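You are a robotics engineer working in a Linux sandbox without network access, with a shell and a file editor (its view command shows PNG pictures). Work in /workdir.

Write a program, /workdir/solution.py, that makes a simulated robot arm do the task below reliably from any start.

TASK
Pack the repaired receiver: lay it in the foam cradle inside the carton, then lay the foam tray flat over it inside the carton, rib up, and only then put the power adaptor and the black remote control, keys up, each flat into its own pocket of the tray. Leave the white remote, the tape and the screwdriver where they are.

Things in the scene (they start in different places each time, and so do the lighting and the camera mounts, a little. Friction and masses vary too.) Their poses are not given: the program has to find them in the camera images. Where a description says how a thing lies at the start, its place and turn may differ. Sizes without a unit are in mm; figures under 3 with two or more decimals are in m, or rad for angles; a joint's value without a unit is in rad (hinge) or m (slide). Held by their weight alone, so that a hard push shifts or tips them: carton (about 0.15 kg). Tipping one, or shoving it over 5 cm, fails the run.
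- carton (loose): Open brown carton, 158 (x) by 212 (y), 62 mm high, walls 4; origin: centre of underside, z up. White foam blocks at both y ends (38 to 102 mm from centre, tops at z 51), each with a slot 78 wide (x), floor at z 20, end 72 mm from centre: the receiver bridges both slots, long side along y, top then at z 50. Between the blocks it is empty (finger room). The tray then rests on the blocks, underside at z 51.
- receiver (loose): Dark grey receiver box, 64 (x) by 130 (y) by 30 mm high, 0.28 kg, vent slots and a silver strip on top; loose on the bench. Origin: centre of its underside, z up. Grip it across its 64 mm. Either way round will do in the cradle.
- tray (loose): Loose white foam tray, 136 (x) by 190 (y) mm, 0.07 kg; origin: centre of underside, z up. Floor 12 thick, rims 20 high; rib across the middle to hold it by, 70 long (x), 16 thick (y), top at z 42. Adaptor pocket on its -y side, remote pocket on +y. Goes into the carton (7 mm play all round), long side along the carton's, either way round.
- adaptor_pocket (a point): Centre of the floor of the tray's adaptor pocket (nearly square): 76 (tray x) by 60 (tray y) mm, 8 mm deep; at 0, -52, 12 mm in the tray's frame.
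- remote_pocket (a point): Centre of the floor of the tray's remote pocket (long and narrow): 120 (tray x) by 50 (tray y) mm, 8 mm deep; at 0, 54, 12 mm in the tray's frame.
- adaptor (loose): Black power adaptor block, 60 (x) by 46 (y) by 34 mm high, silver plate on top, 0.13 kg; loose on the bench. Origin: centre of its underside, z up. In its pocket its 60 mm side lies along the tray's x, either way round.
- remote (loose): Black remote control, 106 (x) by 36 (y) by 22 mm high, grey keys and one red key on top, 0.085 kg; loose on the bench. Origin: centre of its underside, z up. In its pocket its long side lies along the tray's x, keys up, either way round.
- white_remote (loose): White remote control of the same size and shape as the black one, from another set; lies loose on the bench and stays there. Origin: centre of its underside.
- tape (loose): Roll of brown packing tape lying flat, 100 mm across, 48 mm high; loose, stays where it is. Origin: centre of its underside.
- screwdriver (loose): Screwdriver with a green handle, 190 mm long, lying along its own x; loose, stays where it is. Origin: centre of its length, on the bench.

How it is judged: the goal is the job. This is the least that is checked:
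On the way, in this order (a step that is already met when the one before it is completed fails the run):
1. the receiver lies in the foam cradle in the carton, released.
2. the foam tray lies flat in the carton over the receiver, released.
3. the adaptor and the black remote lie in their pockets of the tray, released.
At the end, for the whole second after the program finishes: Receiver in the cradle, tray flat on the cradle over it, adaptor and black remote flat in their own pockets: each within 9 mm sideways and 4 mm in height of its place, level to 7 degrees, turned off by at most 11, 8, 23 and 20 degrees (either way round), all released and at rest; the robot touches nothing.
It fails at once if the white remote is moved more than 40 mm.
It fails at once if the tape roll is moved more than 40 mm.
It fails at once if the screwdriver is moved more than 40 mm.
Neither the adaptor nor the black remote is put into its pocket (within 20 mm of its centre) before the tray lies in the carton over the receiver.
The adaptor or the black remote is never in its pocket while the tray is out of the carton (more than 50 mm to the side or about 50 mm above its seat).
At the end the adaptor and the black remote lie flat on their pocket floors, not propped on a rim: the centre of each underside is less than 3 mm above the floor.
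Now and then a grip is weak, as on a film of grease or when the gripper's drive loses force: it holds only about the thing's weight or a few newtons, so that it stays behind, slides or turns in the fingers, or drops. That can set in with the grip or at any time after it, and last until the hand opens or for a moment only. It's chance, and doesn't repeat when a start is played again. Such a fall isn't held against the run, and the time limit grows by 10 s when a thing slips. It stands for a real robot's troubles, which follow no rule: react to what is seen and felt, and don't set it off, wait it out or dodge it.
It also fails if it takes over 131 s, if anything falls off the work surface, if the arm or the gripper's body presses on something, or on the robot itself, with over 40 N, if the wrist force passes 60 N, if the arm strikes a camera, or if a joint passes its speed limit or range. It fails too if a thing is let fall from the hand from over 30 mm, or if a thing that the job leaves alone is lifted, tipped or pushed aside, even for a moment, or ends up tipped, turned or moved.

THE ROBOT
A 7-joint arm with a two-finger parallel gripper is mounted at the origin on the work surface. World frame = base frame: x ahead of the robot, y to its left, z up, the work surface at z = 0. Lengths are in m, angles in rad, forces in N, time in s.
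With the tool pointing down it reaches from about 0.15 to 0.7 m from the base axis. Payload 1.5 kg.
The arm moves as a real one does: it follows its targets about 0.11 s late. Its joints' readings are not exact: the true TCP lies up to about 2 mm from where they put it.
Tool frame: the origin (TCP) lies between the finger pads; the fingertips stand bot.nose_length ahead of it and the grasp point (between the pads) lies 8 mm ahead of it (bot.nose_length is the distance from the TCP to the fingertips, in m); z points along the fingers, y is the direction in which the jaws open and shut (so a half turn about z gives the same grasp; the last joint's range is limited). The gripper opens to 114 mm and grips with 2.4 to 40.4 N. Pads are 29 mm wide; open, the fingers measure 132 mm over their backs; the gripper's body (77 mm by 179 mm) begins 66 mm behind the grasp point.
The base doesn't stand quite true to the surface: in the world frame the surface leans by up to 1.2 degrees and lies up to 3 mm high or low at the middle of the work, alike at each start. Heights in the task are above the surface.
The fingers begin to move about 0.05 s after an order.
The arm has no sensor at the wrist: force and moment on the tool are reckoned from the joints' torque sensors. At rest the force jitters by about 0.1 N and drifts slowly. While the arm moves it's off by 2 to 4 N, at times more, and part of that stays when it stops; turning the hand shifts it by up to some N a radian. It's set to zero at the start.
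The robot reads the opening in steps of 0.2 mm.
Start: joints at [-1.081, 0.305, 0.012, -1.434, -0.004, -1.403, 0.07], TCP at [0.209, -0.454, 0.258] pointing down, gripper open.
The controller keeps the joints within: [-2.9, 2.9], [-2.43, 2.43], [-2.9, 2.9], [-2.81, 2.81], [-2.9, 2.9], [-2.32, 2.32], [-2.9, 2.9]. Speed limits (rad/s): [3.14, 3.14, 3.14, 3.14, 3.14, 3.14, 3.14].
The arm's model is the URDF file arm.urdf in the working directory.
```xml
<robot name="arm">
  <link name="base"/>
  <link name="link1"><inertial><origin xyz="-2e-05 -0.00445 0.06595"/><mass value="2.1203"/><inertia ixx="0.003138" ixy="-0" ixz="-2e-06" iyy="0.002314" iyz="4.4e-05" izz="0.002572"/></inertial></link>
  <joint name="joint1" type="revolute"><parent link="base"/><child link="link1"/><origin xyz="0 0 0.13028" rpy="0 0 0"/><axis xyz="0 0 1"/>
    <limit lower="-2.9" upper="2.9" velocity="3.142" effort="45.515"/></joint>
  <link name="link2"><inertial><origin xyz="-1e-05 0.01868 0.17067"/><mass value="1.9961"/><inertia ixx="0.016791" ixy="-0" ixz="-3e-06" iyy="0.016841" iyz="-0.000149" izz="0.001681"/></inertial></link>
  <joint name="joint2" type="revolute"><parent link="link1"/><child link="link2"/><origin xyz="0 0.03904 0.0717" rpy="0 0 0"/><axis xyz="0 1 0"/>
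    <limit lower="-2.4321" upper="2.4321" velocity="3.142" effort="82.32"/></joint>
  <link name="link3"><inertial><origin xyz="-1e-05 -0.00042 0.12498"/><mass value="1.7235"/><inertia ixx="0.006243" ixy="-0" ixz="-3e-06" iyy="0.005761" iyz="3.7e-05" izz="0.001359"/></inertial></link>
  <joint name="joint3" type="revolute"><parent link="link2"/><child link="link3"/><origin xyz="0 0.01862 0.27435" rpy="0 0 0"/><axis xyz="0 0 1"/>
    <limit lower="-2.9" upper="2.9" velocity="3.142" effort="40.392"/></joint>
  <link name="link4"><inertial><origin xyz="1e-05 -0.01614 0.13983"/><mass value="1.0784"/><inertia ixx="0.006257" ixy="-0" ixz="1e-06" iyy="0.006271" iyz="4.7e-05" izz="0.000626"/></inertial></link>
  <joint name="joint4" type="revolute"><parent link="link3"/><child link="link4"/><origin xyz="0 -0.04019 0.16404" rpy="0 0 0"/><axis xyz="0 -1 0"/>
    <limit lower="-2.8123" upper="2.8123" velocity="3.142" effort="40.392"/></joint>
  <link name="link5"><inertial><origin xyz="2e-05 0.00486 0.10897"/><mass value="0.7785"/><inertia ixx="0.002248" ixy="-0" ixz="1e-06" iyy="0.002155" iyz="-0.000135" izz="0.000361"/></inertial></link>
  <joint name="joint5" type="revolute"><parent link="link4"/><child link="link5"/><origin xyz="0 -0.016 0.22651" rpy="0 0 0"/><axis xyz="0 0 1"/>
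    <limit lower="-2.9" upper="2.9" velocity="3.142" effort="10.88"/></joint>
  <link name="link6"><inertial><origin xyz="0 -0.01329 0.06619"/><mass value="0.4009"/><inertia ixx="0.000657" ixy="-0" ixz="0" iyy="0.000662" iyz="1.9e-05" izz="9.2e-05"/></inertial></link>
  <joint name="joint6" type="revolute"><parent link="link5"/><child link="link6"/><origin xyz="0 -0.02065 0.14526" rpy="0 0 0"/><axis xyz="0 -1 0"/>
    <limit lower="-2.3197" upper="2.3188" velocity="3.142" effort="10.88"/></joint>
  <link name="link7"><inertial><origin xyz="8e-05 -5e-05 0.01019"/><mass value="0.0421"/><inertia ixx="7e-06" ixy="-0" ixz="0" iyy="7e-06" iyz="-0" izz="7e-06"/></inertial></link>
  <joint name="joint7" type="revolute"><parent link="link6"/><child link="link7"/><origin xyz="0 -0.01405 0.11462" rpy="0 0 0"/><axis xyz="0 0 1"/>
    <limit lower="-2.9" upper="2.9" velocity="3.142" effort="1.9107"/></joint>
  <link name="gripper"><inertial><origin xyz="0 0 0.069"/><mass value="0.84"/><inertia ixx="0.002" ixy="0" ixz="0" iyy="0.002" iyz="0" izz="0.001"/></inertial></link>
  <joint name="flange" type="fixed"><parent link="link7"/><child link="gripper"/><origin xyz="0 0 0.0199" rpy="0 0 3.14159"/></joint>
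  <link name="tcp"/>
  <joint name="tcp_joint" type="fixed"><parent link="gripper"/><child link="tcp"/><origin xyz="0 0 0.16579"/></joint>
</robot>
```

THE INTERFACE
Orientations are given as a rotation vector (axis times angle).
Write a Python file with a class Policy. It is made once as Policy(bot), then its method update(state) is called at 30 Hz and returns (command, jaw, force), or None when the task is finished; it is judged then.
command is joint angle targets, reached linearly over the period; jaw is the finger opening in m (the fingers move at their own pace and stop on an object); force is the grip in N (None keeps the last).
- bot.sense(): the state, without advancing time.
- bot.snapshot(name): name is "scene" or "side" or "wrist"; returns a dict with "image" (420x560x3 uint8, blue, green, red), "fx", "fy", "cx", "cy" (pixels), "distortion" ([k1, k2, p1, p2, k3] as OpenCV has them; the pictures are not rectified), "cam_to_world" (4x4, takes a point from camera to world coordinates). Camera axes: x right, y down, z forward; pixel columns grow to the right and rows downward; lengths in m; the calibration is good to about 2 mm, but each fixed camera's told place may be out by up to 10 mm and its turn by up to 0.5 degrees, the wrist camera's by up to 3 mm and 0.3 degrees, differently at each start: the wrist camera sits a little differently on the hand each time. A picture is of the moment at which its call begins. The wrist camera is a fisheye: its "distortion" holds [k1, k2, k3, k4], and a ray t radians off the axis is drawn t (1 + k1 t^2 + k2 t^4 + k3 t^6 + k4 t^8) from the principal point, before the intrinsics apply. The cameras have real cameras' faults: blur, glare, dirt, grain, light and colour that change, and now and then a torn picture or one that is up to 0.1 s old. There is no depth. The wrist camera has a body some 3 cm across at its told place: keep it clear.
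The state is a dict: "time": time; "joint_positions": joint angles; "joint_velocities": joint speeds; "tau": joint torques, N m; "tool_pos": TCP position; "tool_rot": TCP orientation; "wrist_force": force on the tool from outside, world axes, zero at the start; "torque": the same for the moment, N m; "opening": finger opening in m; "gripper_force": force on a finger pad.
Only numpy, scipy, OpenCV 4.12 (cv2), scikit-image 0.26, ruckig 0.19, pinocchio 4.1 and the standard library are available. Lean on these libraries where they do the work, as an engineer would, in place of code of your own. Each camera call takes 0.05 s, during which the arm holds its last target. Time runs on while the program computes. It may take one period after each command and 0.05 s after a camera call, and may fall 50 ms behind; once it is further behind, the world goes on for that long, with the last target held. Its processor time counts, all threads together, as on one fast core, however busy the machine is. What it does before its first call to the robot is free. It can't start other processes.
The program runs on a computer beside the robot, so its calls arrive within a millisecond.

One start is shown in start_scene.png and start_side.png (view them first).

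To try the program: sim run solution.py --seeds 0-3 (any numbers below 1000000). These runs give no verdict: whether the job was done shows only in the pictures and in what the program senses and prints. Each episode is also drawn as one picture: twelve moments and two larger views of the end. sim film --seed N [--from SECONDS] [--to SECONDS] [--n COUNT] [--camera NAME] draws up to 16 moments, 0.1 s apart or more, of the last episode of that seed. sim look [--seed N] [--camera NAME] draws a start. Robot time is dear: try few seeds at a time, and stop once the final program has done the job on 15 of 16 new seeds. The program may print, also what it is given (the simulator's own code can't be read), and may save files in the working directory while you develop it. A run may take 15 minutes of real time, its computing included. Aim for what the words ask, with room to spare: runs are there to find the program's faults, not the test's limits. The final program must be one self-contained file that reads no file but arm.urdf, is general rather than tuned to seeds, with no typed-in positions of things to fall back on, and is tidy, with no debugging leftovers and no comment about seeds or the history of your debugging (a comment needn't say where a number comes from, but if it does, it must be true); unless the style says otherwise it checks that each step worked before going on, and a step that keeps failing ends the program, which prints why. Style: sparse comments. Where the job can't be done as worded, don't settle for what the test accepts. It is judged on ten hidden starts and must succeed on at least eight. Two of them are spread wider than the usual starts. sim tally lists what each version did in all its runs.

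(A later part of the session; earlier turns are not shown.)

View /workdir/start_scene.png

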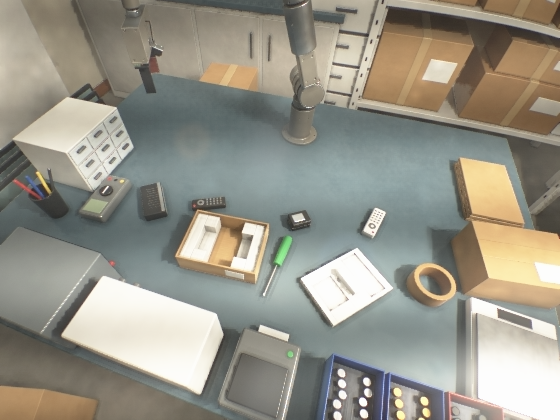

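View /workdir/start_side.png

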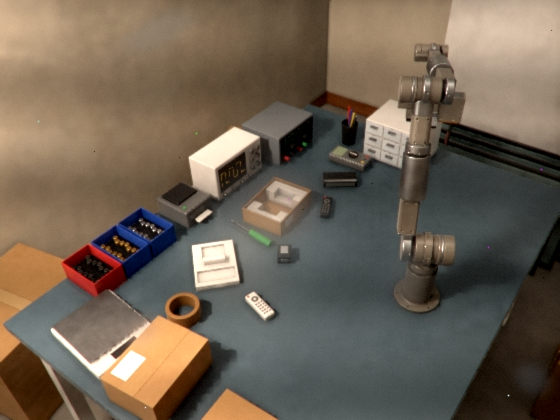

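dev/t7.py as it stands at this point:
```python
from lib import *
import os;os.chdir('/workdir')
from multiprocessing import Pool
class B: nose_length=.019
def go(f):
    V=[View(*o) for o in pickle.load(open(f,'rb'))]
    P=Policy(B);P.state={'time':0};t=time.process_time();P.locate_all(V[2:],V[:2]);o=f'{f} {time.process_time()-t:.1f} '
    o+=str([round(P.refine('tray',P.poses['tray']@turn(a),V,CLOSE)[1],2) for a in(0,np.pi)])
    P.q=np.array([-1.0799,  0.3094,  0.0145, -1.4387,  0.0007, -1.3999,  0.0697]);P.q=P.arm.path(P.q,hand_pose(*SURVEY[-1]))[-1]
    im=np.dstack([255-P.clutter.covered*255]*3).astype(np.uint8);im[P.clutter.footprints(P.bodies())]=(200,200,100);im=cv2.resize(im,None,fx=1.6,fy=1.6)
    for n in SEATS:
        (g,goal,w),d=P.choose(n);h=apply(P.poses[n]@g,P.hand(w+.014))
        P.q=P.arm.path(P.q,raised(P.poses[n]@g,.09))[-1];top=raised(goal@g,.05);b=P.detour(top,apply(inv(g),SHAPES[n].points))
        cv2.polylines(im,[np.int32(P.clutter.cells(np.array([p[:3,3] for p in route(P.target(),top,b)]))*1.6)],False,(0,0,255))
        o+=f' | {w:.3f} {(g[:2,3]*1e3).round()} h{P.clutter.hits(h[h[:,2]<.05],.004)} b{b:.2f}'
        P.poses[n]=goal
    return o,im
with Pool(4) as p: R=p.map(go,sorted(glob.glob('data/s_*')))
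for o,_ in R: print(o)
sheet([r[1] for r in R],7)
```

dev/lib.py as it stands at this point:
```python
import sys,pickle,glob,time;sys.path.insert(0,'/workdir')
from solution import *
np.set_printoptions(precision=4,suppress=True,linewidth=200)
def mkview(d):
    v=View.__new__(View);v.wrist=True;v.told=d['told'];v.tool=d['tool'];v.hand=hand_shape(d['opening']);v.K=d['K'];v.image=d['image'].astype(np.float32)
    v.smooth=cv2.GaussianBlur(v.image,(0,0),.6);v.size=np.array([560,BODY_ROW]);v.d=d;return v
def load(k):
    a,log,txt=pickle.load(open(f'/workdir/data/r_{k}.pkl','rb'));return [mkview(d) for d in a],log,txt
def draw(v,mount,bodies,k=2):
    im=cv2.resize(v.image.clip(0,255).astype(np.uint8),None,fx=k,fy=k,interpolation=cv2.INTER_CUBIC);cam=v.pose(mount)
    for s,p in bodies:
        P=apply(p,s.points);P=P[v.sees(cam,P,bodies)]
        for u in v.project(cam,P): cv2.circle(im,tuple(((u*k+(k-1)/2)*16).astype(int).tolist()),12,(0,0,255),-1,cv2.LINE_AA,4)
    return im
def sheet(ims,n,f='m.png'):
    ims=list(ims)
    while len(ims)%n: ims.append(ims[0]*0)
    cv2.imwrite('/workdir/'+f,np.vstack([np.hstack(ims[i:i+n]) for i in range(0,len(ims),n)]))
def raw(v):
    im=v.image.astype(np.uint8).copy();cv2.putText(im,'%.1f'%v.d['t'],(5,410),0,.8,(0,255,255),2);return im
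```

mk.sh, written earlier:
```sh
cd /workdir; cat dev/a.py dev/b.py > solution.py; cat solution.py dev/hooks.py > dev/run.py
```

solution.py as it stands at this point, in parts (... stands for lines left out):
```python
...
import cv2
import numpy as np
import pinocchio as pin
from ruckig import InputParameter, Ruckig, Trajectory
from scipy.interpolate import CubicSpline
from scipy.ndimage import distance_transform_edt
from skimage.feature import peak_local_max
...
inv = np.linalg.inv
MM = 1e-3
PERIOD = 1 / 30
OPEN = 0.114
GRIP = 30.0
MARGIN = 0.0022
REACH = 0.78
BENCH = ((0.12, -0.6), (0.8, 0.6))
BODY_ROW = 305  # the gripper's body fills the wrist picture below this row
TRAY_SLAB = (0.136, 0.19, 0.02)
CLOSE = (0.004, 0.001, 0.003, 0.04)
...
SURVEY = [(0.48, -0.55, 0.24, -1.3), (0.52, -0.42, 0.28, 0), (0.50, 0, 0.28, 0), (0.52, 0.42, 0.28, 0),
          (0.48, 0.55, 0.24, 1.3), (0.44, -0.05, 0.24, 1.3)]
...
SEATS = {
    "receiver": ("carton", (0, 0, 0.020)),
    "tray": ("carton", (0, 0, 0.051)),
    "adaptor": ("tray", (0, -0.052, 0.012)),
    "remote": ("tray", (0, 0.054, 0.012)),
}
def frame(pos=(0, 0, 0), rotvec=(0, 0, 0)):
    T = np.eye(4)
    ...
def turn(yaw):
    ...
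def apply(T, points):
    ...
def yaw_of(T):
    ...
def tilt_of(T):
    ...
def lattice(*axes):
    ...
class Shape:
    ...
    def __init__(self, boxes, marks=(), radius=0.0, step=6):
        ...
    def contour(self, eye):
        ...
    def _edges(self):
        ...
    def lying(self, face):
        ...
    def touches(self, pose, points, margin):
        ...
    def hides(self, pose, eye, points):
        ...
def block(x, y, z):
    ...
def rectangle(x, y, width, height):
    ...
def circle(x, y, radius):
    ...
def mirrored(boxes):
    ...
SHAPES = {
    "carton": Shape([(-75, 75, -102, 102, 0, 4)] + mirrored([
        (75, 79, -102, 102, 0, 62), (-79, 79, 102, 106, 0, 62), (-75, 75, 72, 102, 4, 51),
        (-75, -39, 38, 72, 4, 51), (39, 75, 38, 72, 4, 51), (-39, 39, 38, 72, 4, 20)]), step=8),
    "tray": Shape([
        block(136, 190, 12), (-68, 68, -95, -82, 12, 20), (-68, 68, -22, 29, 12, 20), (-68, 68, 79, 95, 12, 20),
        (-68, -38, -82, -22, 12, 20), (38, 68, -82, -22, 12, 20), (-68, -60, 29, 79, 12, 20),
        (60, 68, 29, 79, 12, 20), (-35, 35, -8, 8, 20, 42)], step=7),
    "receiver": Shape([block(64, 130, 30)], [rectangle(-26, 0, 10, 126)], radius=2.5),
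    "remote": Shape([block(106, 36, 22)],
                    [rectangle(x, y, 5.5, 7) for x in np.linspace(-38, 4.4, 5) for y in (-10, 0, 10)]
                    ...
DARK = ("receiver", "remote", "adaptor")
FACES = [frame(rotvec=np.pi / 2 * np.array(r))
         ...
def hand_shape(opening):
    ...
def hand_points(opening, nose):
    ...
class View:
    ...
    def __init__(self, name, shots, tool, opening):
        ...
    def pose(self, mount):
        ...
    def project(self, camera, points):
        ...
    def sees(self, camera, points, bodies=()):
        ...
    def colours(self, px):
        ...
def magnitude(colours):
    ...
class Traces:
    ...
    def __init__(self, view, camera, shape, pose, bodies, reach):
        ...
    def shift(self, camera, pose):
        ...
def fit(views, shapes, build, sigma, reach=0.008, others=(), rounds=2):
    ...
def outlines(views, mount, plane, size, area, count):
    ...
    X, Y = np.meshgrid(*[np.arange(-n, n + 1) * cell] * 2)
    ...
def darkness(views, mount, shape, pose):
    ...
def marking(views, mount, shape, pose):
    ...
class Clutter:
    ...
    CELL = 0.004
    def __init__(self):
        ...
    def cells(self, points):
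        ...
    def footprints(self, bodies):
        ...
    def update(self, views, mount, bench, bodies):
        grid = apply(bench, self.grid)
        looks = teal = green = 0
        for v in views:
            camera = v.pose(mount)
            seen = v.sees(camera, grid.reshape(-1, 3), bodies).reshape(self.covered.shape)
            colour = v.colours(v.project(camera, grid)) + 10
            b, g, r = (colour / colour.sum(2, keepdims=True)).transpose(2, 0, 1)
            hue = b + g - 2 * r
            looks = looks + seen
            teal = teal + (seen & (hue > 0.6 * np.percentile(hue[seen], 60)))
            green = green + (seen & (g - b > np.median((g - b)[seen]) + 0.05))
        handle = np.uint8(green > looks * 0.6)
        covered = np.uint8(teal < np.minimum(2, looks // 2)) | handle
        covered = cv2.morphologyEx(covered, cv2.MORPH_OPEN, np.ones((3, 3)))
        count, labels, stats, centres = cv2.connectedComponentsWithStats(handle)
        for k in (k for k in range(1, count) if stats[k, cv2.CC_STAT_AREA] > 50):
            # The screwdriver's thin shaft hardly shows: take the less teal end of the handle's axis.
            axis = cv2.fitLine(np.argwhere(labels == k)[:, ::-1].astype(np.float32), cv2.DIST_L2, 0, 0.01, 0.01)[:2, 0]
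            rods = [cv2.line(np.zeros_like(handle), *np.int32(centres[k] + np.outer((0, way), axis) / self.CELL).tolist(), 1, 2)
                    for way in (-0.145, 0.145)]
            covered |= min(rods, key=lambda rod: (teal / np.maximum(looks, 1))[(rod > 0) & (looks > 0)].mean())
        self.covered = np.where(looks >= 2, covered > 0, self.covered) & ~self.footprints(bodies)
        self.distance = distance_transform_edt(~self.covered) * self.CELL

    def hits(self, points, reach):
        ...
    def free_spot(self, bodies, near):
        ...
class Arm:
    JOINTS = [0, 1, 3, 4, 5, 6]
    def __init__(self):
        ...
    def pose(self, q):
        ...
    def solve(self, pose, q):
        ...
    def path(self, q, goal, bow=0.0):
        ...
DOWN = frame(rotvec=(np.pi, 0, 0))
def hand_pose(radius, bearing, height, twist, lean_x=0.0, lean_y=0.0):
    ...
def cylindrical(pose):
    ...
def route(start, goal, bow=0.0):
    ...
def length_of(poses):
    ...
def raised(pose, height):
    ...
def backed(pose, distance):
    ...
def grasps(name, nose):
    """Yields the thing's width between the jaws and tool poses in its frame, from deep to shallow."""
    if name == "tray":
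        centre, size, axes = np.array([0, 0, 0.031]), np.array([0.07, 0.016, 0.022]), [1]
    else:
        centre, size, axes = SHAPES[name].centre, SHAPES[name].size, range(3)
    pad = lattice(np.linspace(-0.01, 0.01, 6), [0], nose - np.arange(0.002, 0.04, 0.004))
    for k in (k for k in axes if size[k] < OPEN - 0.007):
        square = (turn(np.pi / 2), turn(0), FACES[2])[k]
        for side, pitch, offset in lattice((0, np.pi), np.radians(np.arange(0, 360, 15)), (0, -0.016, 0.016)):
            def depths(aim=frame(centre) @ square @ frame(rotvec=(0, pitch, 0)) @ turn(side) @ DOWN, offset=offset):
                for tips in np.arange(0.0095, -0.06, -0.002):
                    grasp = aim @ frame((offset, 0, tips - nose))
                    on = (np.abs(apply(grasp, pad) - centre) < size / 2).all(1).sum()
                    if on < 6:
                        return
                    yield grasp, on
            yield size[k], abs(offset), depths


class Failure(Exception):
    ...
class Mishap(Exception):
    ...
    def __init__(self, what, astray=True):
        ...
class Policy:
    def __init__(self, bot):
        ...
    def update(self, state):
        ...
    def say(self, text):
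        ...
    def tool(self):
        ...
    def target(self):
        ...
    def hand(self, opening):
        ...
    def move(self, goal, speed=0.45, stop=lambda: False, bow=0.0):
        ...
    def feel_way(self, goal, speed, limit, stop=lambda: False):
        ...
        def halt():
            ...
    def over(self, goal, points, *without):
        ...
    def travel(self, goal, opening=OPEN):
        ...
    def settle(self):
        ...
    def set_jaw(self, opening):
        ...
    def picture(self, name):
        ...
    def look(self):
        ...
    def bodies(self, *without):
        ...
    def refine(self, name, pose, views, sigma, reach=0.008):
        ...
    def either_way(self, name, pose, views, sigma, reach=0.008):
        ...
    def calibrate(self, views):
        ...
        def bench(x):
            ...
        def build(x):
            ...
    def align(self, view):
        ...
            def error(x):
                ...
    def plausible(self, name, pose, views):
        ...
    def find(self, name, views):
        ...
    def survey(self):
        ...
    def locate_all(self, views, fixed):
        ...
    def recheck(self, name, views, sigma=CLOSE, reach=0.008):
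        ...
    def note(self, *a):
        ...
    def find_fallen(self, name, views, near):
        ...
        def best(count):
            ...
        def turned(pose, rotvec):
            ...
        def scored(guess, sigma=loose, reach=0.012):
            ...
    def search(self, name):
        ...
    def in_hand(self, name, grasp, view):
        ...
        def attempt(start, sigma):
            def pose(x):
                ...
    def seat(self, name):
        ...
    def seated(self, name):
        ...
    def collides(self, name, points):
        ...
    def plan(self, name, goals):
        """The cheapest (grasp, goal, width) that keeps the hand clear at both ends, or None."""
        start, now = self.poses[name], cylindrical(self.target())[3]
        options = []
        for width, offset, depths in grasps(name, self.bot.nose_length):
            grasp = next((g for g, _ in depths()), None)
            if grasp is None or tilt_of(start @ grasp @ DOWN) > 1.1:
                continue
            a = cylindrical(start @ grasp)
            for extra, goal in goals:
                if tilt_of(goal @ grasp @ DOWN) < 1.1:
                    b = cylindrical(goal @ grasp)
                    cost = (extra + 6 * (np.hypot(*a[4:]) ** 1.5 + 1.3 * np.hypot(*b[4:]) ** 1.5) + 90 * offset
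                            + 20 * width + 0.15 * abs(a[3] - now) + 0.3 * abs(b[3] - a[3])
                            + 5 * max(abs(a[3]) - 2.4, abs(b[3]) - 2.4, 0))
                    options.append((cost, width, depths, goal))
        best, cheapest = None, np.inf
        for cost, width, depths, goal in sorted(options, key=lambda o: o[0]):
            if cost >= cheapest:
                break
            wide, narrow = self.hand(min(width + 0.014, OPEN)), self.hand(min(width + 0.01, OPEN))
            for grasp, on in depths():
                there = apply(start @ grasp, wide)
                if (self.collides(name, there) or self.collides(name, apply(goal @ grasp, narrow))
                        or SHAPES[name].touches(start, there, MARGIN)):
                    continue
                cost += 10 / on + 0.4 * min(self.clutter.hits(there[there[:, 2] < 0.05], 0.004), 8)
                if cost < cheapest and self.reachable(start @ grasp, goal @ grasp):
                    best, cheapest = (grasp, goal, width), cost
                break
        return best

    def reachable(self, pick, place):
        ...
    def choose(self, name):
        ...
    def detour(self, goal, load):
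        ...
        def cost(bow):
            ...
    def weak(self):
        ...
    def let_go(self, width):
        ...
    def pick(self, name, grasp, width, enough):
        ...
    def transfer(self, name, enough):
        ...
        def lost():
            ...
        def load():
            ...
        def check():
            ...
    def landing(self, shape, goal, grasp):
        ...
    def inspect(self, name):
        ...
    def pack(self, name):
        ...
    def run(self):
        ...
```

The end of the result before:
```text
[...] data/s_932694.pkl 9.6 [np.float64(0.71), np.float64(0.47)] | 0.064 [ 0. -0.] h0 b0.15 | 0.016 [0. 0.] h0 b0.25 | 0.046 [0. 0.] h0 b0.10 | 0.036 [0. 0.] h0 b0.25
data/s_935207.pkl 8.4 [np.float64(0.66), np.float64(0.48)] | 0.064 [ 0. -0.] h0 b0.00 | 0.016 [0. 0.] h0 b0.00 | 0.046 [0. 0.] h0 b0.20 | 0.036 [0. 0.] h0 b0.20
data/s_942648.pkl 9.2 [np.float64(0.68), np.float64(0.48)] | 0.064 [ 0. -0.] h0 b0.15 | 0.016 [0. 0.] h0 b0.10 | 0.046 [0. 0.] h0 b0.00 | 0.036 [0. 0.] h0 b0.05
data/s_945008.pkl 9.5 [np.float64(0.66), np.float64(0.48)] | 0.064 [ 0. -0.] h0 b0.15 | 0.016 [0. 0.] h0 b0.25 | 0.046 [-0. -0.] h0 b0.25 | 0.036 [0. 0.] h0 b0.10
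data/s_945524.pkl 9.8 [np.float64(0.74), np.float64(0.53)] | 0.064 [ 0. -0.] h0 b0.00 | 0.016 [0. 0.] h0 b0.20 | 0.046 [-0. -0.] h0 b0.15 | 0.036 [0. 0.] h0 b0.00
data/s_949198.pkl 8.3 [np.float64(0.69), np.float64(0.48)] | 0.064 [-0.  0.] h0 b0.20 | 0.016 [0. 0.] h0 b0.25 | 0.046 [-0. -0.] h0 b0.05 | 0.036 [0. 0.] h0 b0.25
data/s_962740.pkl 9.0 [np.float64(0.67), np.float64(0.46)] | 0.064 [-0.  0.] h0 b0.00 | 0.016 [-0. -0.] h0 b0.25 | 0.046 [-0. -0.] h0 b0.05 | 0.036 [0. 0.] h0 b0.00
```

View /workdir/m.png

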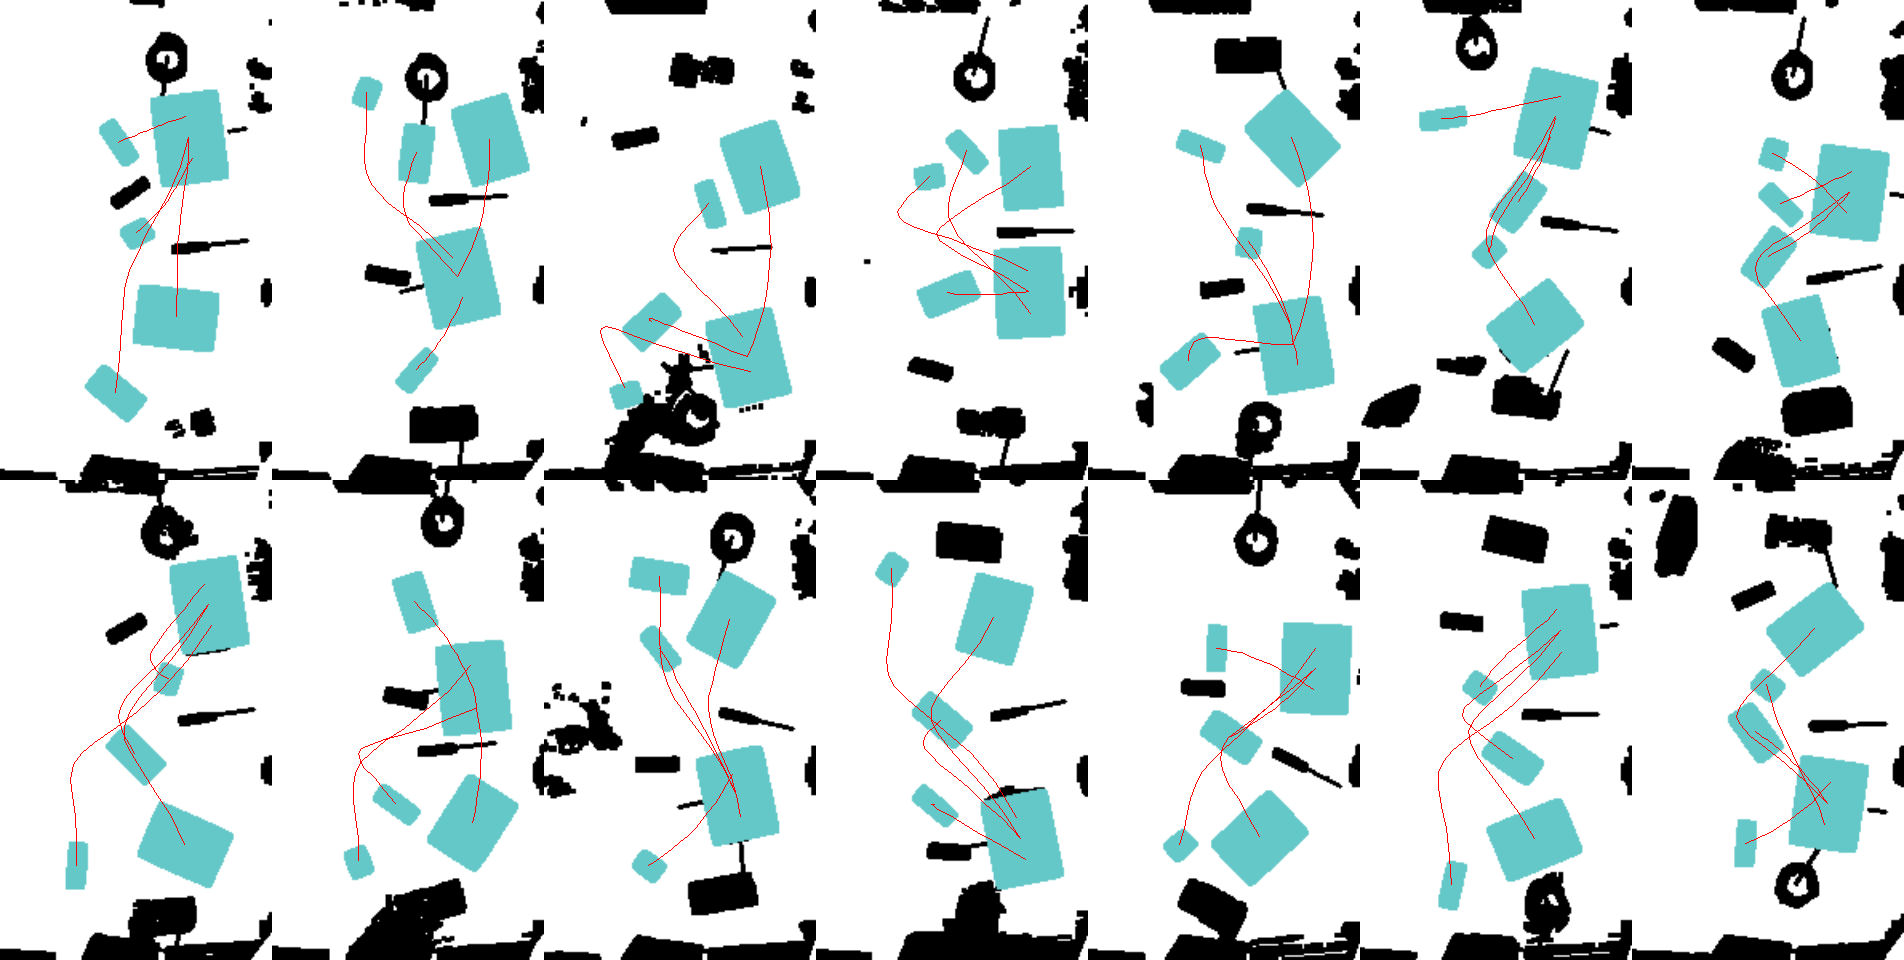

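```bash
cd /workdir; python3 - <<'E'
s=open('dev/b.py').read()
def rep(a,b):
    global s
    assert a in s,a
    s=s.replace(a,b)
rep('''            colour = v.colours(v.project(camera, grid)) + 10
''','''            colour = v.colours(v.project(camera, grid)) + 10
            seen &= colour.min(2) < 250
''')
rep("green = green + (seen & (g - b > np.median((g - b)[seen]) + 0.05))","green = green + (seen & (g - np.maximum(b, r) > 0.03))")
rep('''        for side, pitch, offset in lattice((0, np.pi), np.radians(np.arange(0, 360, 15)), (0, -0.016, 0.016)):
            def depths(aim=frame(centre) @ square @ frame(rotvec=(0, pitch, 0)) @ turn(side) @ DOWN, offset=offset):
                for tips in np.arange(0.0095, -0.06, -0.002):
                    grasp = aim @ frame((offset, 0, tips - nose))
                    on = (np.abs(apply(grasp, pad) - centre) < size / 2).all(1).sum()
                    if on < 6:
                        return
                    yield grasp, on
            yield size[k], abs(offset), depths
''','''        for side, pitch, offset in lattice((0, np.pi), np.radians(np.arange(0, 360, 15)), (0, -0.15, 0.15)):
            aim = frame(centre) @ square @ frame(rotvec=(0, pitch, 0)) @ turn(side) @ DOWN
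            aim = aim @ frame((offset * np.abs(aim[:3, 0]) @ size, 0, -nose))
            depths = np.arange(0.0095, -0.06, -0.002)
            points = apply(aim, pad) + depths[:, None, None] * aim[:3, 2]
            on = (np.abs(points - centre) < size / 2).all(2).sum(1)
            if on.max() >= 6:
                yield size[k], abs(offset), aim, list(zip(depths[on >= 6], on[on >= 6]))
''')
rep('''"""Yields the thing's width between the jaws and tool poses in its frame, from deep to shallow."""''','''"""Yields (width, offset from the middle, tool pose in the thing's frame, [(depth, pad contact)])."""''')
rep('''        for width, offset, depths in grasps(name, self.bot.nose_length):
            grasp = next((g for g, _ in depths()), None)
            if grasp is None or tilt_of(start @ grasp @ DOWN) > 1.1:
''','''        for width, offset, grasp, depths in grasps(name, self.bot.nose_length):
            if tilt_of(start @ grasp @ DOWN) > 1.1:
''')
rep("+ 90 * offset","+ 9 * offset")
rep("options.append((cost, width, depths, goal))","options.append((cost, width, grasp, depths, goal))")
rep("for cost, width, depths, goal in","for cost, width, aim, depths, goal in")
rep('''            for grasp, on in depths():
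''','''            for depth, on in depths:
                grasp = backed(aim, -depth)
''')
open('dev/b.py','w').write(s)
E
sh dev/mk.sh; cd dev; OPENBLAS_NUM_THREADS=1 python3 t7.py | cut -c1-200; python3 -c "
from lib import *
for k in(926867,931658,945008):
    V,log,txt=load(k);P=Policy(None)
    for v in V:
        if any(abs(tt-v.d['t'])<.01 and 'recheck tray' in t for tt,t in txt):
            P.mount=v.d['mount'];P.poses=v.d['poses'];print(k,round(v.d['t']),[float(round(P.refine('tray',P.poses['tray']@turn(a),[v],CLOSE)[1],2)) for a in(0,np.pi)])
"; cd ..;  sim run dev/run.py --seeds 0,8-14 > out.txt; grep -v -e steady -e recheck -e early.*q= -e loose -e "in place" -e printed -e drawn out.txt
```

```text
data/s_920309.pkl 7.9 [np.float64(0.63), np.float64(0.47)] | 0.064 [-0.  0.] h0 b0.15 | 0.016 [-0. -0.] h0 b0.10 | 0.046 [0. 0.] h0 b0.00 | 0.036 [0. 0.] h0 b0.00
data/s_920988.pkl 8.9 [np.float64(0.69), np.float64(0.5)] | 0.064 [ 0. -0.] h0 b0.15 | 0.016 [0. 0.] h0 b0.00 | 0.046 [0. 0.] h0 b0.15 | 0.036 [0. 0.] h0 b0.00
data/s_926867.pkl 10.4 [np.float64(0.41), np.float64(0.36)] | 0.064 [ 0. -0.] h0 b0.10 | 0.016 [-0. -0.] h0 b0.00 | 0.060 [-0.  0.] h0 b0.25 | 0.036 [-0. -0.] h0 b0.20
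data/s_929522.pkl 8.7 [np.float64(0.71), np.float64(0.5)] | 0.064 [-0.  0.] h0 b0.00 | 0.016 [0. 0.] h0 b0.25 | 0.046 [-0. -0.] h0 b0.20 | 0.036 [0. 0.] h0 b0.15
data/s_930078.pkl 6.4 [np.float64(0.76), np.float64(0.53)] | 0.064 [ 0. -0.] h0 b0.00 | 0.016 [-0. -0.] h0 b0.00 | 0.046 [-0. -0.] h0 b0.00 | 0.036 [-0. -0.] h0 b0.10
data/s_931658.pkl 8.8 [np.float64(0.63), np.float64(0.46)] | 0.064 [-0.  0.] h0 b0.00 | 0.016 [-0. -0.] h0 b0.20 | 0.046 [-0. -0.] h0 b0.05 | 0.036 [0. 0.] h0 b0.05
data/s_932150.pkl 8.8 [np.float64(0.64), np.float64(0.44)] | 0.064 [ 0. -0.] h0 b0.00 | 0.016 [-0. -0.] h0 b0.20 | 0.046 [-0. -0.] h0 b0.00 | 0.036 [0. 0.] h0 b0.00
data/s_932694.pkl 9.7 [np.float64(0.71), np.float64(0.47)] | 0.064 [ 0. -0.] h0 b0.15 | 0.016 [0. 0.] h0 b0.25 | 0.046 [0. 0.] h0 b0.10 | 0.036 [0. 0.] h0 b0.25
data/s_935207.pkl 6.0 [np.float64(0.66), np.float64(0.48)] | 0.064 [ 0. -0.] h0 b0.00 | 0.016 [0. 0.] h0 b0.00 | 0.046 [0. 0.] h0 b0.20 | 0.036 [0. 0.] h0 b0.20
data/s_942648.pkl 8.6 [np.float64(0.68), np.float64(0.48)] | 0.064 [ 0. -0.] h0 b0.15 | 0.016 [0. 0.] h0 b0.20 | 0.046 [0. 0.] h0 b0.00 | 0.036 [0. 0.] h0 b0.05
data/s_945008.pkl 8.4 [np.float64(0.66), np.float64(0.48)] | 0.064 [ 0. -0.] h0 b0.15 | 0.016 [0. 0.] h0 b0.25 | 0.046 [-0. -0.] h0 b0.25 | 0.036 [0. 0.] h0 b0.00
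data/s_945524.pkl 7.4 [np.float64(0.74), np.float64(0.53)] | 0.064 [ 0. -0.] h0 b0.00 | 0.016 [0. 0.] h0 b0.20 | 0.046 [-0. -0.] h0 b0.15 | 0.036 [0. 0.] h0 b0.00
data/s_949198.pkl 6.6 [np.float64(0.69), np.float64(0.48)] | 0.064 [-0.  0.] h0 b0.20 | 0.016 [0. 0.] h0 b0.25 | 0.046 [-0. -0.] h0 b0.05 | 0.036 [0. 0.] h0 b0.25
data/s_962740.pkl 8.9 [np.float64(0.67), np.float64(0.46)] | 0.064 [-0.  0.] h0 b0.00 | 0.016 [-0. -0.] h0 b0.25 | 0.046 [-0. -0.] h0 b0.05 | 0.036 [0. 0.] h0 b0.00
seed 0: ran (65.87 s, 2.72 s of it while the program computed)
  peaks (forces smoothed over 0.04 s; joint_speed as a share of its limit): {'wrist_N': 4.81, 'joint_speed': 0.66}
     25.3 s        RESULT receiver [ 0.6 -1.   0.2] [ 0.1  0.1 -0.2] q=0.00 f=0
     36.2 s        RESULT tray [-0.6  0.3  1.1] [-0.  -0.   0.2] q=0.00 f=0
     50.2 s        RESULT adaptor [ 0.8 -2.  -0.7] [-0. -0. -0.] q=0.00 f=0
     63.5 s        RESULT remote [-0.4 -2.6  0.3] [-0.   0.   0.3] q=0.00 f=0
     64.5 s  done
    KEY 926867
seed 8: ran (60.03 s, 1.95 s of it while the program computed)
  peaks (forces smoothed over 0.04 s; joint_speed as a share of its limit): {'wrist_N': 4.53, 'joint_speed': 0.67}
     23.1 s        RESULT receiver [-1.4  1.5 -0. ] [-0.   0.   0.2] q=0.00 f=0
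     34.9 s        RESULT tray [-1.   0.4 -0.4] [-0.  -0.   0.6] q=0.00 f=0
     46.4 s        RESULT adaptor [-1.1 -1.2 -0.3] [0.  0.  1.2] q=0.00 f=0
     57.5 s        RESULT remote [ 0.4 -0.8 -0.7] [-0.   0.   0.7] q=0.00 f=0
     58.7 s  done
    KEY 962740
seed 9: ran (65.38 s, 3.03 s of it while the program computed)
  peaks (forces smoothed over 0.04 s; joint_speed as a share of its limit): {'wrist_N': 4.13, 'joint_speed': 0.66}
     24.1 s        RESULT receiver [-1.1 -0.8  0.2] [-0.1  0.   0.2] q=0.00 f=0
     35.6 s        RESULT tray [-0.3  1.3 -0.3] [-0.   0.   0.4] q=0.00 f=0
     46.7 s        RESULT adaptor [-1.9 -1.2 -0.1] [0.  0.  0.4] q=0.00 f=0
     51.5 s  the remote slipped as it was lifted
     63.0 s        RESULT remote [-0.1 -0.8 -0.2] [-0.1 -0.   0.8] q=0.00 f=0
     64.1 s  done
    KEY 932150
seed 10: ran (78.54 s, 4.22 s of it while the program computed)
  peaks (forces smoothed over 0.04 s; joint_speed as a share of its limit): {'wrist_N': 4.49, 'joint_speed': 0.66}
     24.8 s        RESULT receiver [-1.5  0.7 -0.4] [-0.   0.1  0.4] q=0.00 f=0
     34.8 s  the tray did not go down all the way
     39.0 s        search tray [ 0.2  0.7 -0.2] [-0.  -0.   0.7] q=0.90 f=0
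     39.0 s        RESULT tray [ 0.2  0.7 -0.2] [-0.  -0.   0.7] q=0.00 f=0
     45.6 s  the adaptor slipped as it was lifted
     57.8 s        RESULT adaptor [-1.3 -1.1  0.2] [ 0.  0. -0.] q=0.00 f=0
     63.6 s  the remote slipped as it was lifted
     76.1 s        RESULT remote [-0.3 -0.5 -0.2] [-0.   0.   0.7] q=0.00 f=0
     77.2 s  done
    KEY 930078
seed 11: ran (62.1 s, 3.82 s of it while the program computed)
  peaks (forces smoothed over 0.04 s; joint_speed as a share of its limit): {'wrist_N': 4.0, 'joint_speed': 0.66}
     25.6 s        RESULT receiver [1.2 0.5 0.4] [ 0.  -0.   0.4] q=0.00 f=0
     35.9 s        RESULT tray [ 0.5 -0.8  0. ] [0.  0.  0.5] q=0.00 f=0
     48.4 s        RESULT adaptor [ 1.   0.8 -0.4] [ 0.  -0.   0.6] q=0.00 f=0
     59.6 s        RESULT remote [-0.1  0.5 -1. ] [ 0.  -0.   0.5] q=0.00 f=0
     60.8 s  done
    KEY 920988
seed 12: ran (65.68 s, 2.7 s of it while the program computed)
  peaks (forces smoothed over 0.04 s; joint_speed as a share of its limit): {'wrist_N': 4.39, 'joint_speed': 0.66}
     25.0 s        RESULT receiver [-0.5  0.5  0. ] [-0.1  0.   0.2] q=0.00 f=0
     37.1 s        RESULT tray [ 0.3  0.3 -0.4] [ 0.  -0.   0.3] q=0.00 f=0
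     49.3 s        RESULT adaptor [ 0.2 -0.8 -0.3] [ 0.   0.  -0.5] q=0.00 f=0
     63.1 s        RESULT remote [-0.4  0.1 -0.4] [-0.   0.   0.4] q=0.00 f=0
     64.4 s  done
    KEY 932694
seed 13: ran (64.72 s, 2.8 s of it while the program computed)
  peaks (forces smoothed over 0.04 s; joint_speed as a share of its limit): {'wrist_N': 5.05, 'joint_speed': 0.66}
     25.0 s        RESULT receiver [ 0.4  0.6 -0.2] [ 0.1 -0.   0.1] q=0.00 f=0
     37.2 s        RESULT tray [ 0.6 -1.1 -0.2] [ 0.  -0.   0.3] q=0.00 f=0
     48.4 s        RESULT adaptor [-0.2  1.  -0.3] [ 0.  -0.   0.6] q=0.00 f=0
     62.2 s        RESULT remote [-0.4  1.3 -0.4] [ 0.  -0.   0.5] q=0.00 f=0
     63.4 s  done
    KEY 949198
seed 14: ran (62.58 s, 2.67 s of it while the program computed)
  peaks (forces smoothed over 0.04 s; joint_speed as a share of its limit): {'wrist_N': 4.64, 'joint_speed': 0.66}
     24.1 s        RESULT receiver [ 0.5 -0.1  0.7] [ 0.1 -0.   0.5] q=0.00 f=0
     35.9 s        RESULT tray [-0.5 -0.6  0. ] [0.  0.  0.5] q=0.00 f=0
     48.9 s        RESULT adaptor [-0.3  0.7 -0.7] [ 0.  -0.  -0.1] q=0.00 f=0
     60.1 s        RESULT remote [ 1.5  0.9 -0.7] [-0.  -0.  -0.1] q=0.00 f=0
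     61.3 s  done
    KEY 944638
8 run
Error:   File arm.urdf does not exist
         at line 58 in /project/urdfdom/urdf_parser/src/model.cpp
Traceback (most recent call last):
  File "<string>", line 4, in <module>
    V,log,txt=load(k);P=Policy(None)
                        ~~~~~~^^^^^^
  File "/workdir/solution.py", line 536, in __init__
    self.arm = Arm()
               ~~~^^
  File "/workdir/solution.py", line 438, in __init__
    self.model = pin.buildModelFromUrdf("arm.urdf")
                 ~~~~~~~~~~~~~~~~~~~~~~^^^^^^^^^^^^
ValueError: The file arm.urdf does not contain a valid URDF model.
```

```bash
cd /workdir; grep -B5 -e "slipped as" -e "go down" out.txt | cut -c1-110; PYTHONPATH=dev python3 -c "
from lib import *
for k in(926867,962740):
    V,log,txt=load(k);P=Policy(None)
    for v in V:
        if any(abs(tt-v.d['t'])<.01 and 'recheck tray' in t for tt,t in txt):
            P.mount=v.d['mount'];P.poses=v.d['poses'];print(k,round(v.d['t']),[float(round(P.refine('tray',P.poses['tray']@turn(a),[v],CLOSE)[1],2)) for a in(0,np.pi)])
for k,ts in((932150,(51.5,)),(930078,(34.8,45.6,63.6))):
    V,log,_=load(k)
    for t in ts:
        print(k,t);L=[st for st,q,j in log if t-3.5<st['time']<t][::3]
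        print(' f',[round(s['gripper_force']) for s in L]);print(' z',[round(s['tool_pos'][2]*1e3) for s in L]);print(' o',[round(s['opening']*1e3) for s in L]);print(' w',[round(s['wrist_force'][2]) for s in L])
sheet([raw(load(k)[0][-2])[:310] for k in(926867,962740,932150,930078,920988,932694,949198,944638)],3)
"; grep -e "early" out.txt | awk '{print $4,$0}' | sed 's/\[/ /;s/\]/ /' | awk '{printf "%s:%s ",$1,$8}'
```

View /workdir/m.png

```text
     46.7 s        recheck tray [ 0.  -0.2  0.1] [-0.  -0.   0.1] q=0.84 f=0
     46.7 s        recheck adaptor [-1.8 -1.4  0. ] [ 0.  -0.   0.4] q=0.80 f=0
     46.7 s        RESULT adaptor [-1.9 -1.2 -0.1] [0.  0.  0.4] q=0.00 f=0
     46.7 s  the adaptor is in place
     48.8 s        recheck remote [-0.9 -0.2 -1. ] [-0. -0. -0.] q=0.82 f=0
     51.5 s  the remote slipped as it was lifted
--
     29.5 s        steady tray [ 0.8 -0.8 -0.8] [-0.  -0.3 -0.4] q=0.82 f=30
     29.5 s        loose tray [ 1.  -0.8 -1. ] [ 0.  -0.8 -0.4] q=0.83 f=30
     32.8 s        steady tray [ 0.4 -0.4  0.3] [-0.   0.3 -0.3] q=0.78 f=30
     32.8 s        loose tray [ 0.3 -0.4  0.3] [ 0.   0.4 -0.3] q=0.79 f=30
     33.9 s        early tray [ 0.5 -0.2 -4.9] [ 0.   0.1 -0.2] q=0.00 f=30
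     34.8 s  the tray did not go down all the way
     39.0 s        recheck carton [-0.1  0.5  0.7] [-0.  0.  0.] q=0.59 f=0
     39.0 s        search tray [ 0.2  0.7 -0.2] [-0.  -0.   0.7] q=0.90 f=0
     39.0 s        RESULT tray [ 0.2  0.7 -0.2] [-0.  -0.   0.7] q=0.00 f=0
     39.0 s  the tray is in place
     43.0 s        recheck adaptor [-0.2 -0.5 -0.6] [-0.   0.  -0.3] q=0.77 f=0
     45.6 s  the adaptor slipped as it was lifted
--
     57.8 s        recheck tray [-0.3 -0.4  0. ] [-0. -0.  0.] q=0.88 f=0
     57.8 s        recheck adaptor [-1.5 -1.5  0.3] [-0.  0. -0.] q=0.85 f=0
     57.8 s        RESULT adaptor [-1.3 -1.1  0.2] [ 0.  0. -0.] q=0.00 f=0
     57.8 s  the adaptor is in place
     60.9 s        recheck remote [-0.6 -0.5 -0.7] [-0.  -0.  -0.4] q=0.82 f=0
     63.6 s  the remote slipped as it was lifted
receiver:2. tray:-1.4 adaptor:3. remote:1.7 receiver:0.3 tray:-0.2 adaptor:0.1 remote:0.8 receiver:0.9 tray:-0.2 adaptor:0.5 remote:1.9 receiver:0.9 tray:-4.9 adaptor:1.3 remote:1.7 receiver:0.8 tray:0.1 adaptor:0.7 remote:1.1 receiver:-0.2 tray:-0.2 adaptor:-0.2 remote:-0.5 receiver:0.9 tray:-0. adaptor:0. remote:0.5 receiver:0.6 tray:-0.4 adaptor:0.2 remote:1.7 
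Traceback (most recent call last):
  File "<string>", line 2, in <module>
    from lib import *
  File "/workdir/dev/lib.py", line 2, in <module>
    from solution import *
  File "/workdir/solution.py", line 4, in <module>
    import cv2
ModuleNotFoundError: No module named 'cv2'
```

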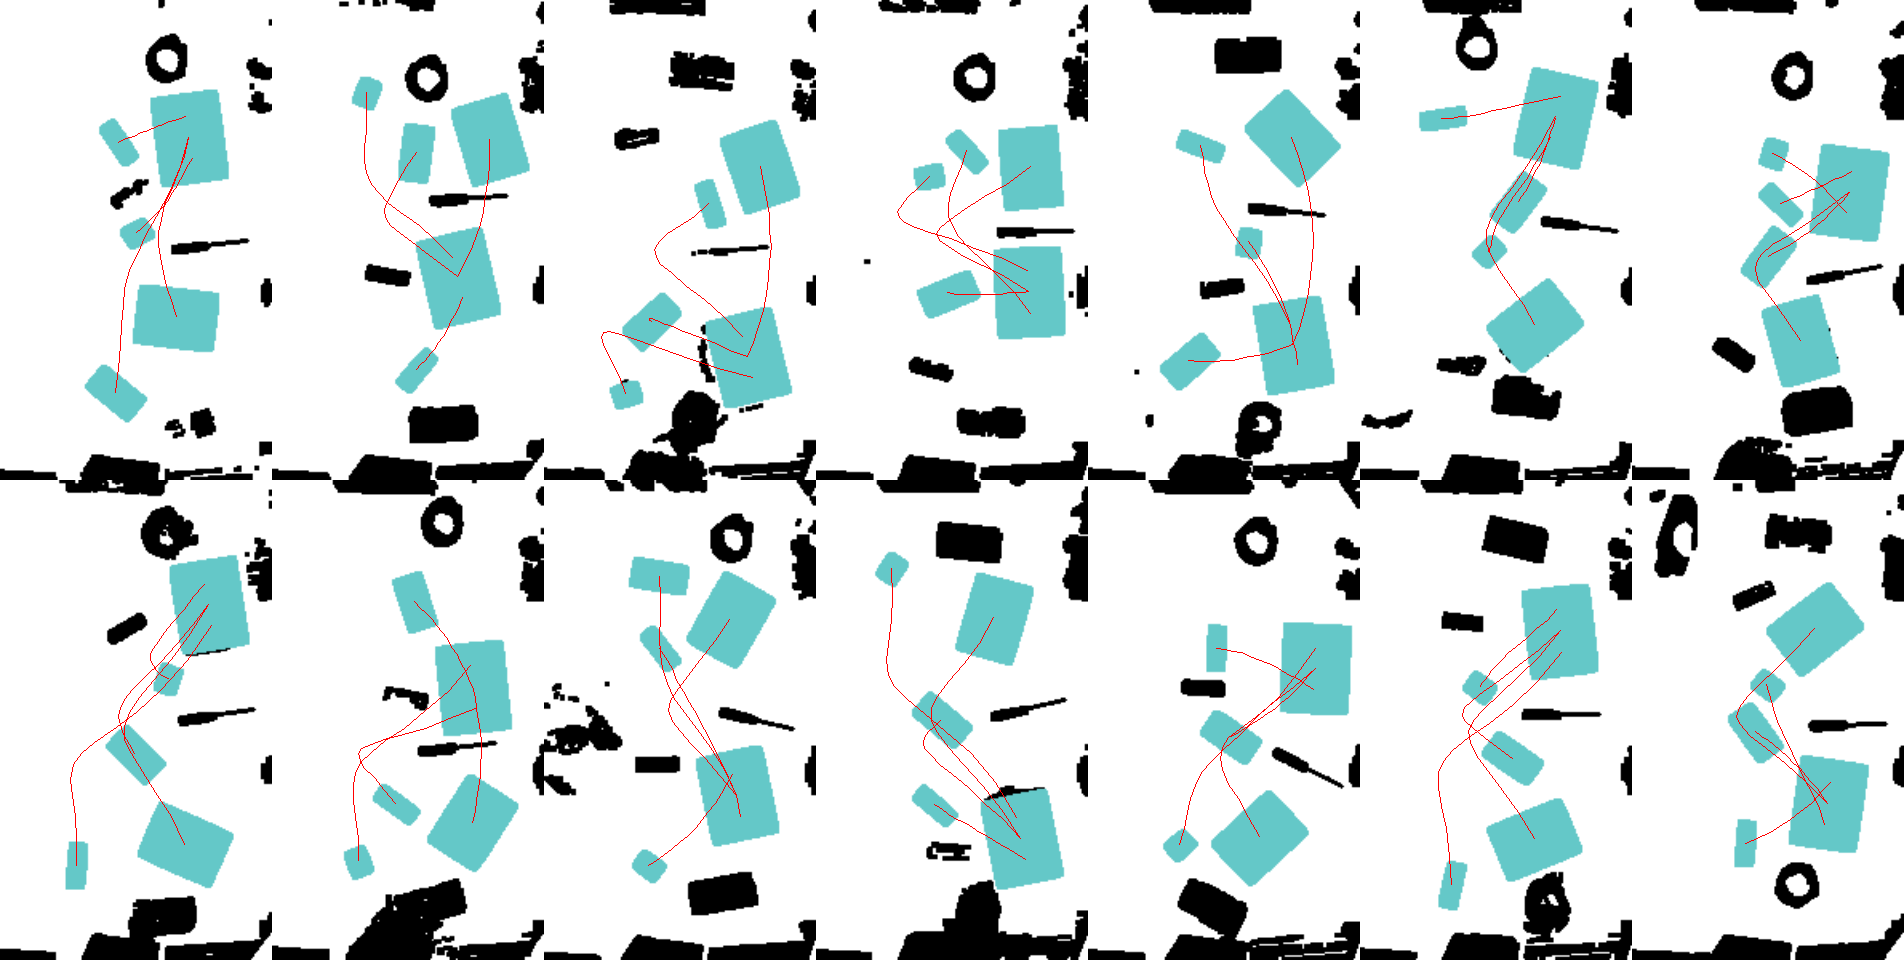

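```bash
cd /workdir; python3 -c "
import sys;sys.path.insert(0,'dev')
from lib import *
for k in(926867,962740):
    V,log,txt=load(k);P=Policy(None)
    for v in V:
        if any(abs(tt-v.d['t'])<.01 and 'recheck tray' in t for tt,t in txt):
            P.mount=v.d['mount'];P.poses=v.d['poses'];print(k,round(v.d['t']),[float(round(P.refine('tray',P.poses['tray']@turn(a),[v],CLOSE)[1],2)) for a in(0,np.pi)])
for k,ts in((932150,(51.5,)),(930078,(34.8,45.6,63.6))):
    V,log,_=load(k)
    for t in ts:
        print(k,t);L=[st for st,q,j in log if t-3.5<st['time']<t][::3]
        print(' f',[round(s['gripper_force']) for s in L]);print(' z',[round(s['tool_pos'][2]*1e3) for s in L]);print(' o',[round(s['opening']*1e3) for s in L]);print(' w',[round(s['wrist_force'][2]) for s in L])
sheet([raw(load(k)[0][-2])[:310] for k in(926867,962740,932150,930078,920988,932694,949198,944638)],3)
"
```

View /workdir/m.png

```text
926867 28 [0.47, 0.43]
926867 36 [0.51, 0.44]
926867 46 [0.35, 0.28]
926867 50 [0.34, 0.3]
926867 59 [0.44, 0.38]
926867 63 [0.42, 0.3]
926867 65 [0.45, 0.33]
962740 26 [0.81, 0.58]
962740 35 [0.72, 0.51]
962740 43 [0.62, 0.41]
962740 46 [0.73, 0.53]
962740 54 [0.62, 0.5]
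962740 58 [0.73, 0.48]
962740 59 [0.78, 0.52]
932150 51.5
 f [0, 0, 0, 0, 0, 0, 0, 0, 0, 0, 0, 0, 0, 0, 0, 0, 0, 0, 0, 0, 30, 30, 15, 13, 13, 0, 0, 0, 0, 0, 0, 0, 0, 0]
 z [125, 108, 91, 83, 81, 81, 80, 80, 77, 72, 66, 60, 54, 48, 42, 36, 31, 29, 28, 28, 28, 28, 28, 28, 28, 28, 28, 29, 29, 30, 32, 42, 55, 64]
 o [50, 50, 50, 50, 50, 50, 50, 50, 50, 50, 50, 50, 50, 50, 50, 50, 50, 50, 50, 45, 36, 36, 36, 36, 36, 36, 45, 49, 50, 50, 50, 50, 50, 50]
 w [0, 0, -2, -2, -1, 0, -1, -2, -1, 0, -2, -2, -2, -1, 0, -1, -2, -1, -1, -1, -1, -1, -1, -1, -1, -1, -1, -2, -2, -2, -3, -2, -1, -1]
930078 34.8
 f [30, 30, 30, 30, 30, 30, 30, 30, 30, 30, 30, 30, 30, 30, 30, 30, 30, 30, 30, 30, 30, 30, 30, 30, 30, 30, 0, 0, 0, 0, 0, 0, 0, 0]
 z [127, 128, 128, 128, 129, 129, 129, 129, 129, 129, 128, 126, 125, 124, 124, 123, 119, 113, 107, 101, 99, 99, 99, 98, 98, 98, 97, 97, 97, 97, 97, 103, 118, 129]
 o [16, 16, 16, 16, 16, 16, 16, 16, 16, 16, 16, 16, 16, 16, 16, 16, 16, 16, 16, 16, 16, 16, 16, 16, 16, 16, 21, 25, 26, 26, 26, 26, 26, 26]
 w [-1, 0, -2, -1, -1, -1, -2, -1, -1, -2, 0, -1, -1, -1, 0, 1, -1, -1, -1, 0, -1, -1, -1, -1, 2, 5, -1, 0, 1, 1, 0, -2, 0, 0]
930078 45.6
 f [0, 0, 0, 0, 0, 0, 0, 0, 0, 0, 0, 0, 0, 0, 0, 0, 0, 0, 0, 0, 0, 30, 30, 8, 8, 8, 0, 0, 0, 0, 0, 0, 0, 0]
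 z [127, 115, 98, 86, 81, 80, 79, 79, 78, 75, 69, 63, 57, 51, 45, 39, 33, 29, 28, 28, 28, 28, 28, 28, 28, 28, 28, 28, 28, 28, 29, 34, 45, 58]
 o [60, 60, 60, 60, 60, 60, 60, 60, 60, 60, 60, 60, 60, 60, 60, 60, 60, 60, 60, 60, 51, 46, 46, 46, 46, 46, 48, 57, 60, 60, 60, 60, 60, 60]
 w [0, 1, -1, -1, 1, 1, 0, 1, 2, 0, 0, 1, 0, 1, -1, 0, -1, 0, 1, 1, 1, 1, 1, 0, 0, 1, 0, 0, -1, -1, -1, -2, 0, 0]
930078 63.6
 f [0, 0, 0, 0, 0, 0, 0, 0, 0, 0, 0, 0, 0, 0, 0, 0, 0, 0, 0, 0, 30, 30, 6, 4, 4, 0, 0, 0, 0, 0, 0, 0, 0, 0]
 z [119, 101, 86, 79, 78, 77, 77, 76, 74, 69, 63, 57, 51, 45, 39, 33, 28, 26, 26, 26, 26, 26, 26, 26, 26, 26, 26, 26, 27, 27, 30, 39, 53, 61]
 o [50, 50, 50, 50, 50, 50, 50, 50, 50, 50, 50, 50, 50, 50, 50, 50, 50, 50, 50, 45, 36, 36, 36, 36, 36, 36, 45, 49, 50, 50, 50, 50, 50, 50]
 w [1, -1, 0, -1, 0, 0, 0, 0, 0, 0, 0, 0, 0, 0, 0, 0, -1, 0, 0, 0, 2, 0, 0, 0, 1, 1, 0, 0, -1, -1, -2, -1, 0, 1]
```

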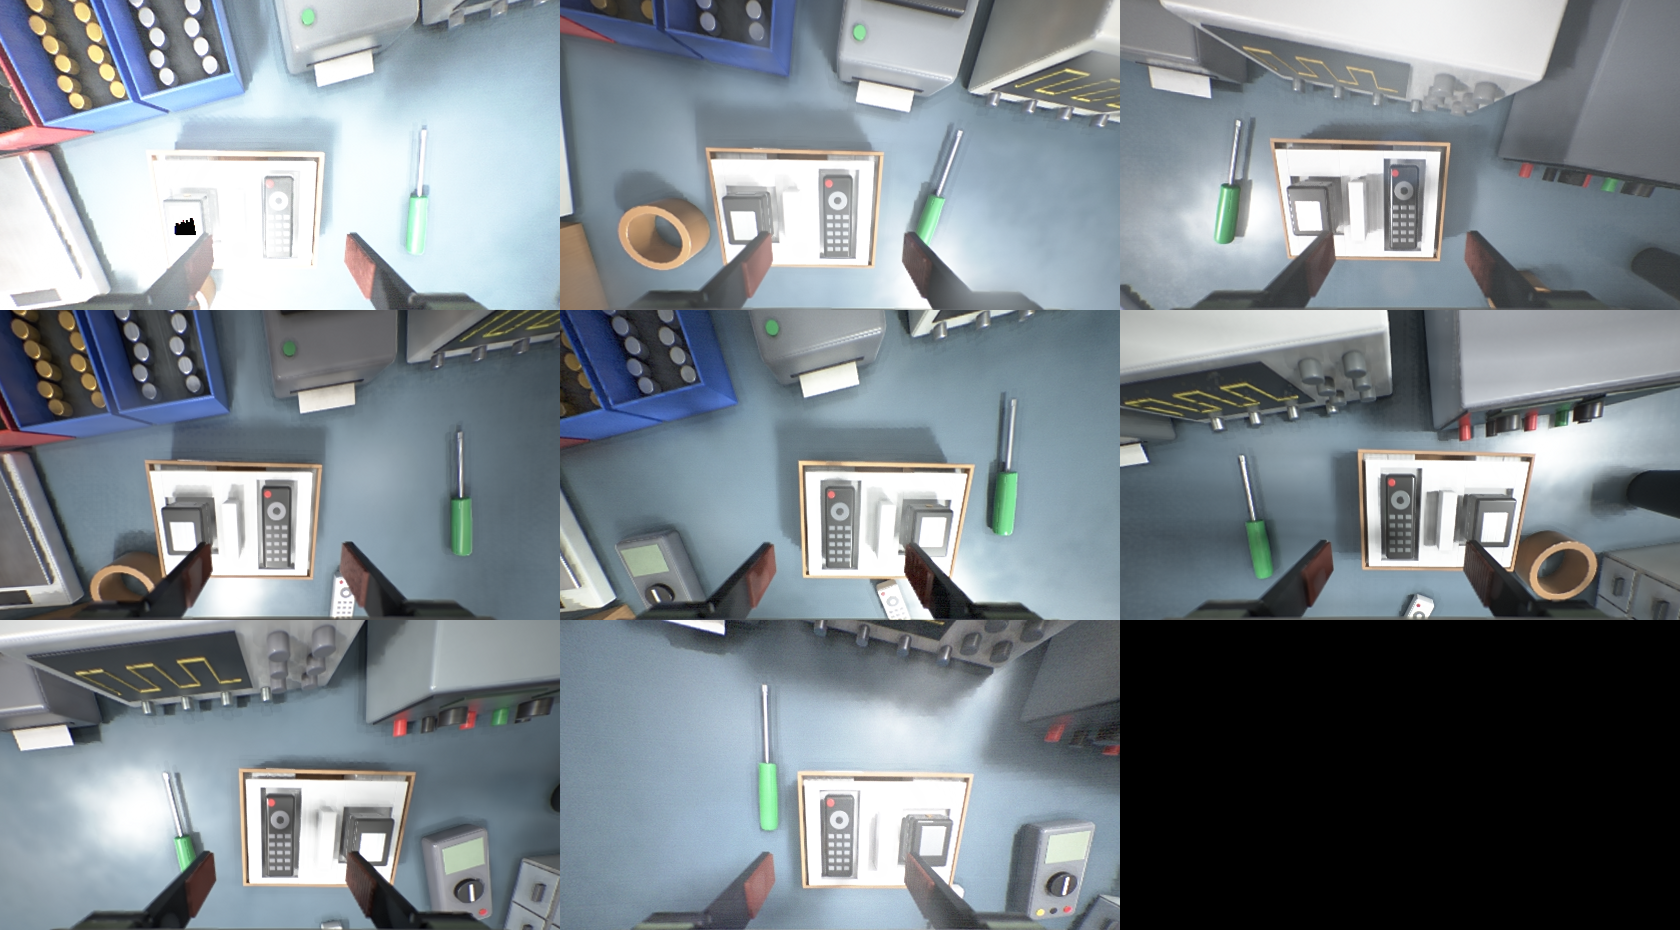

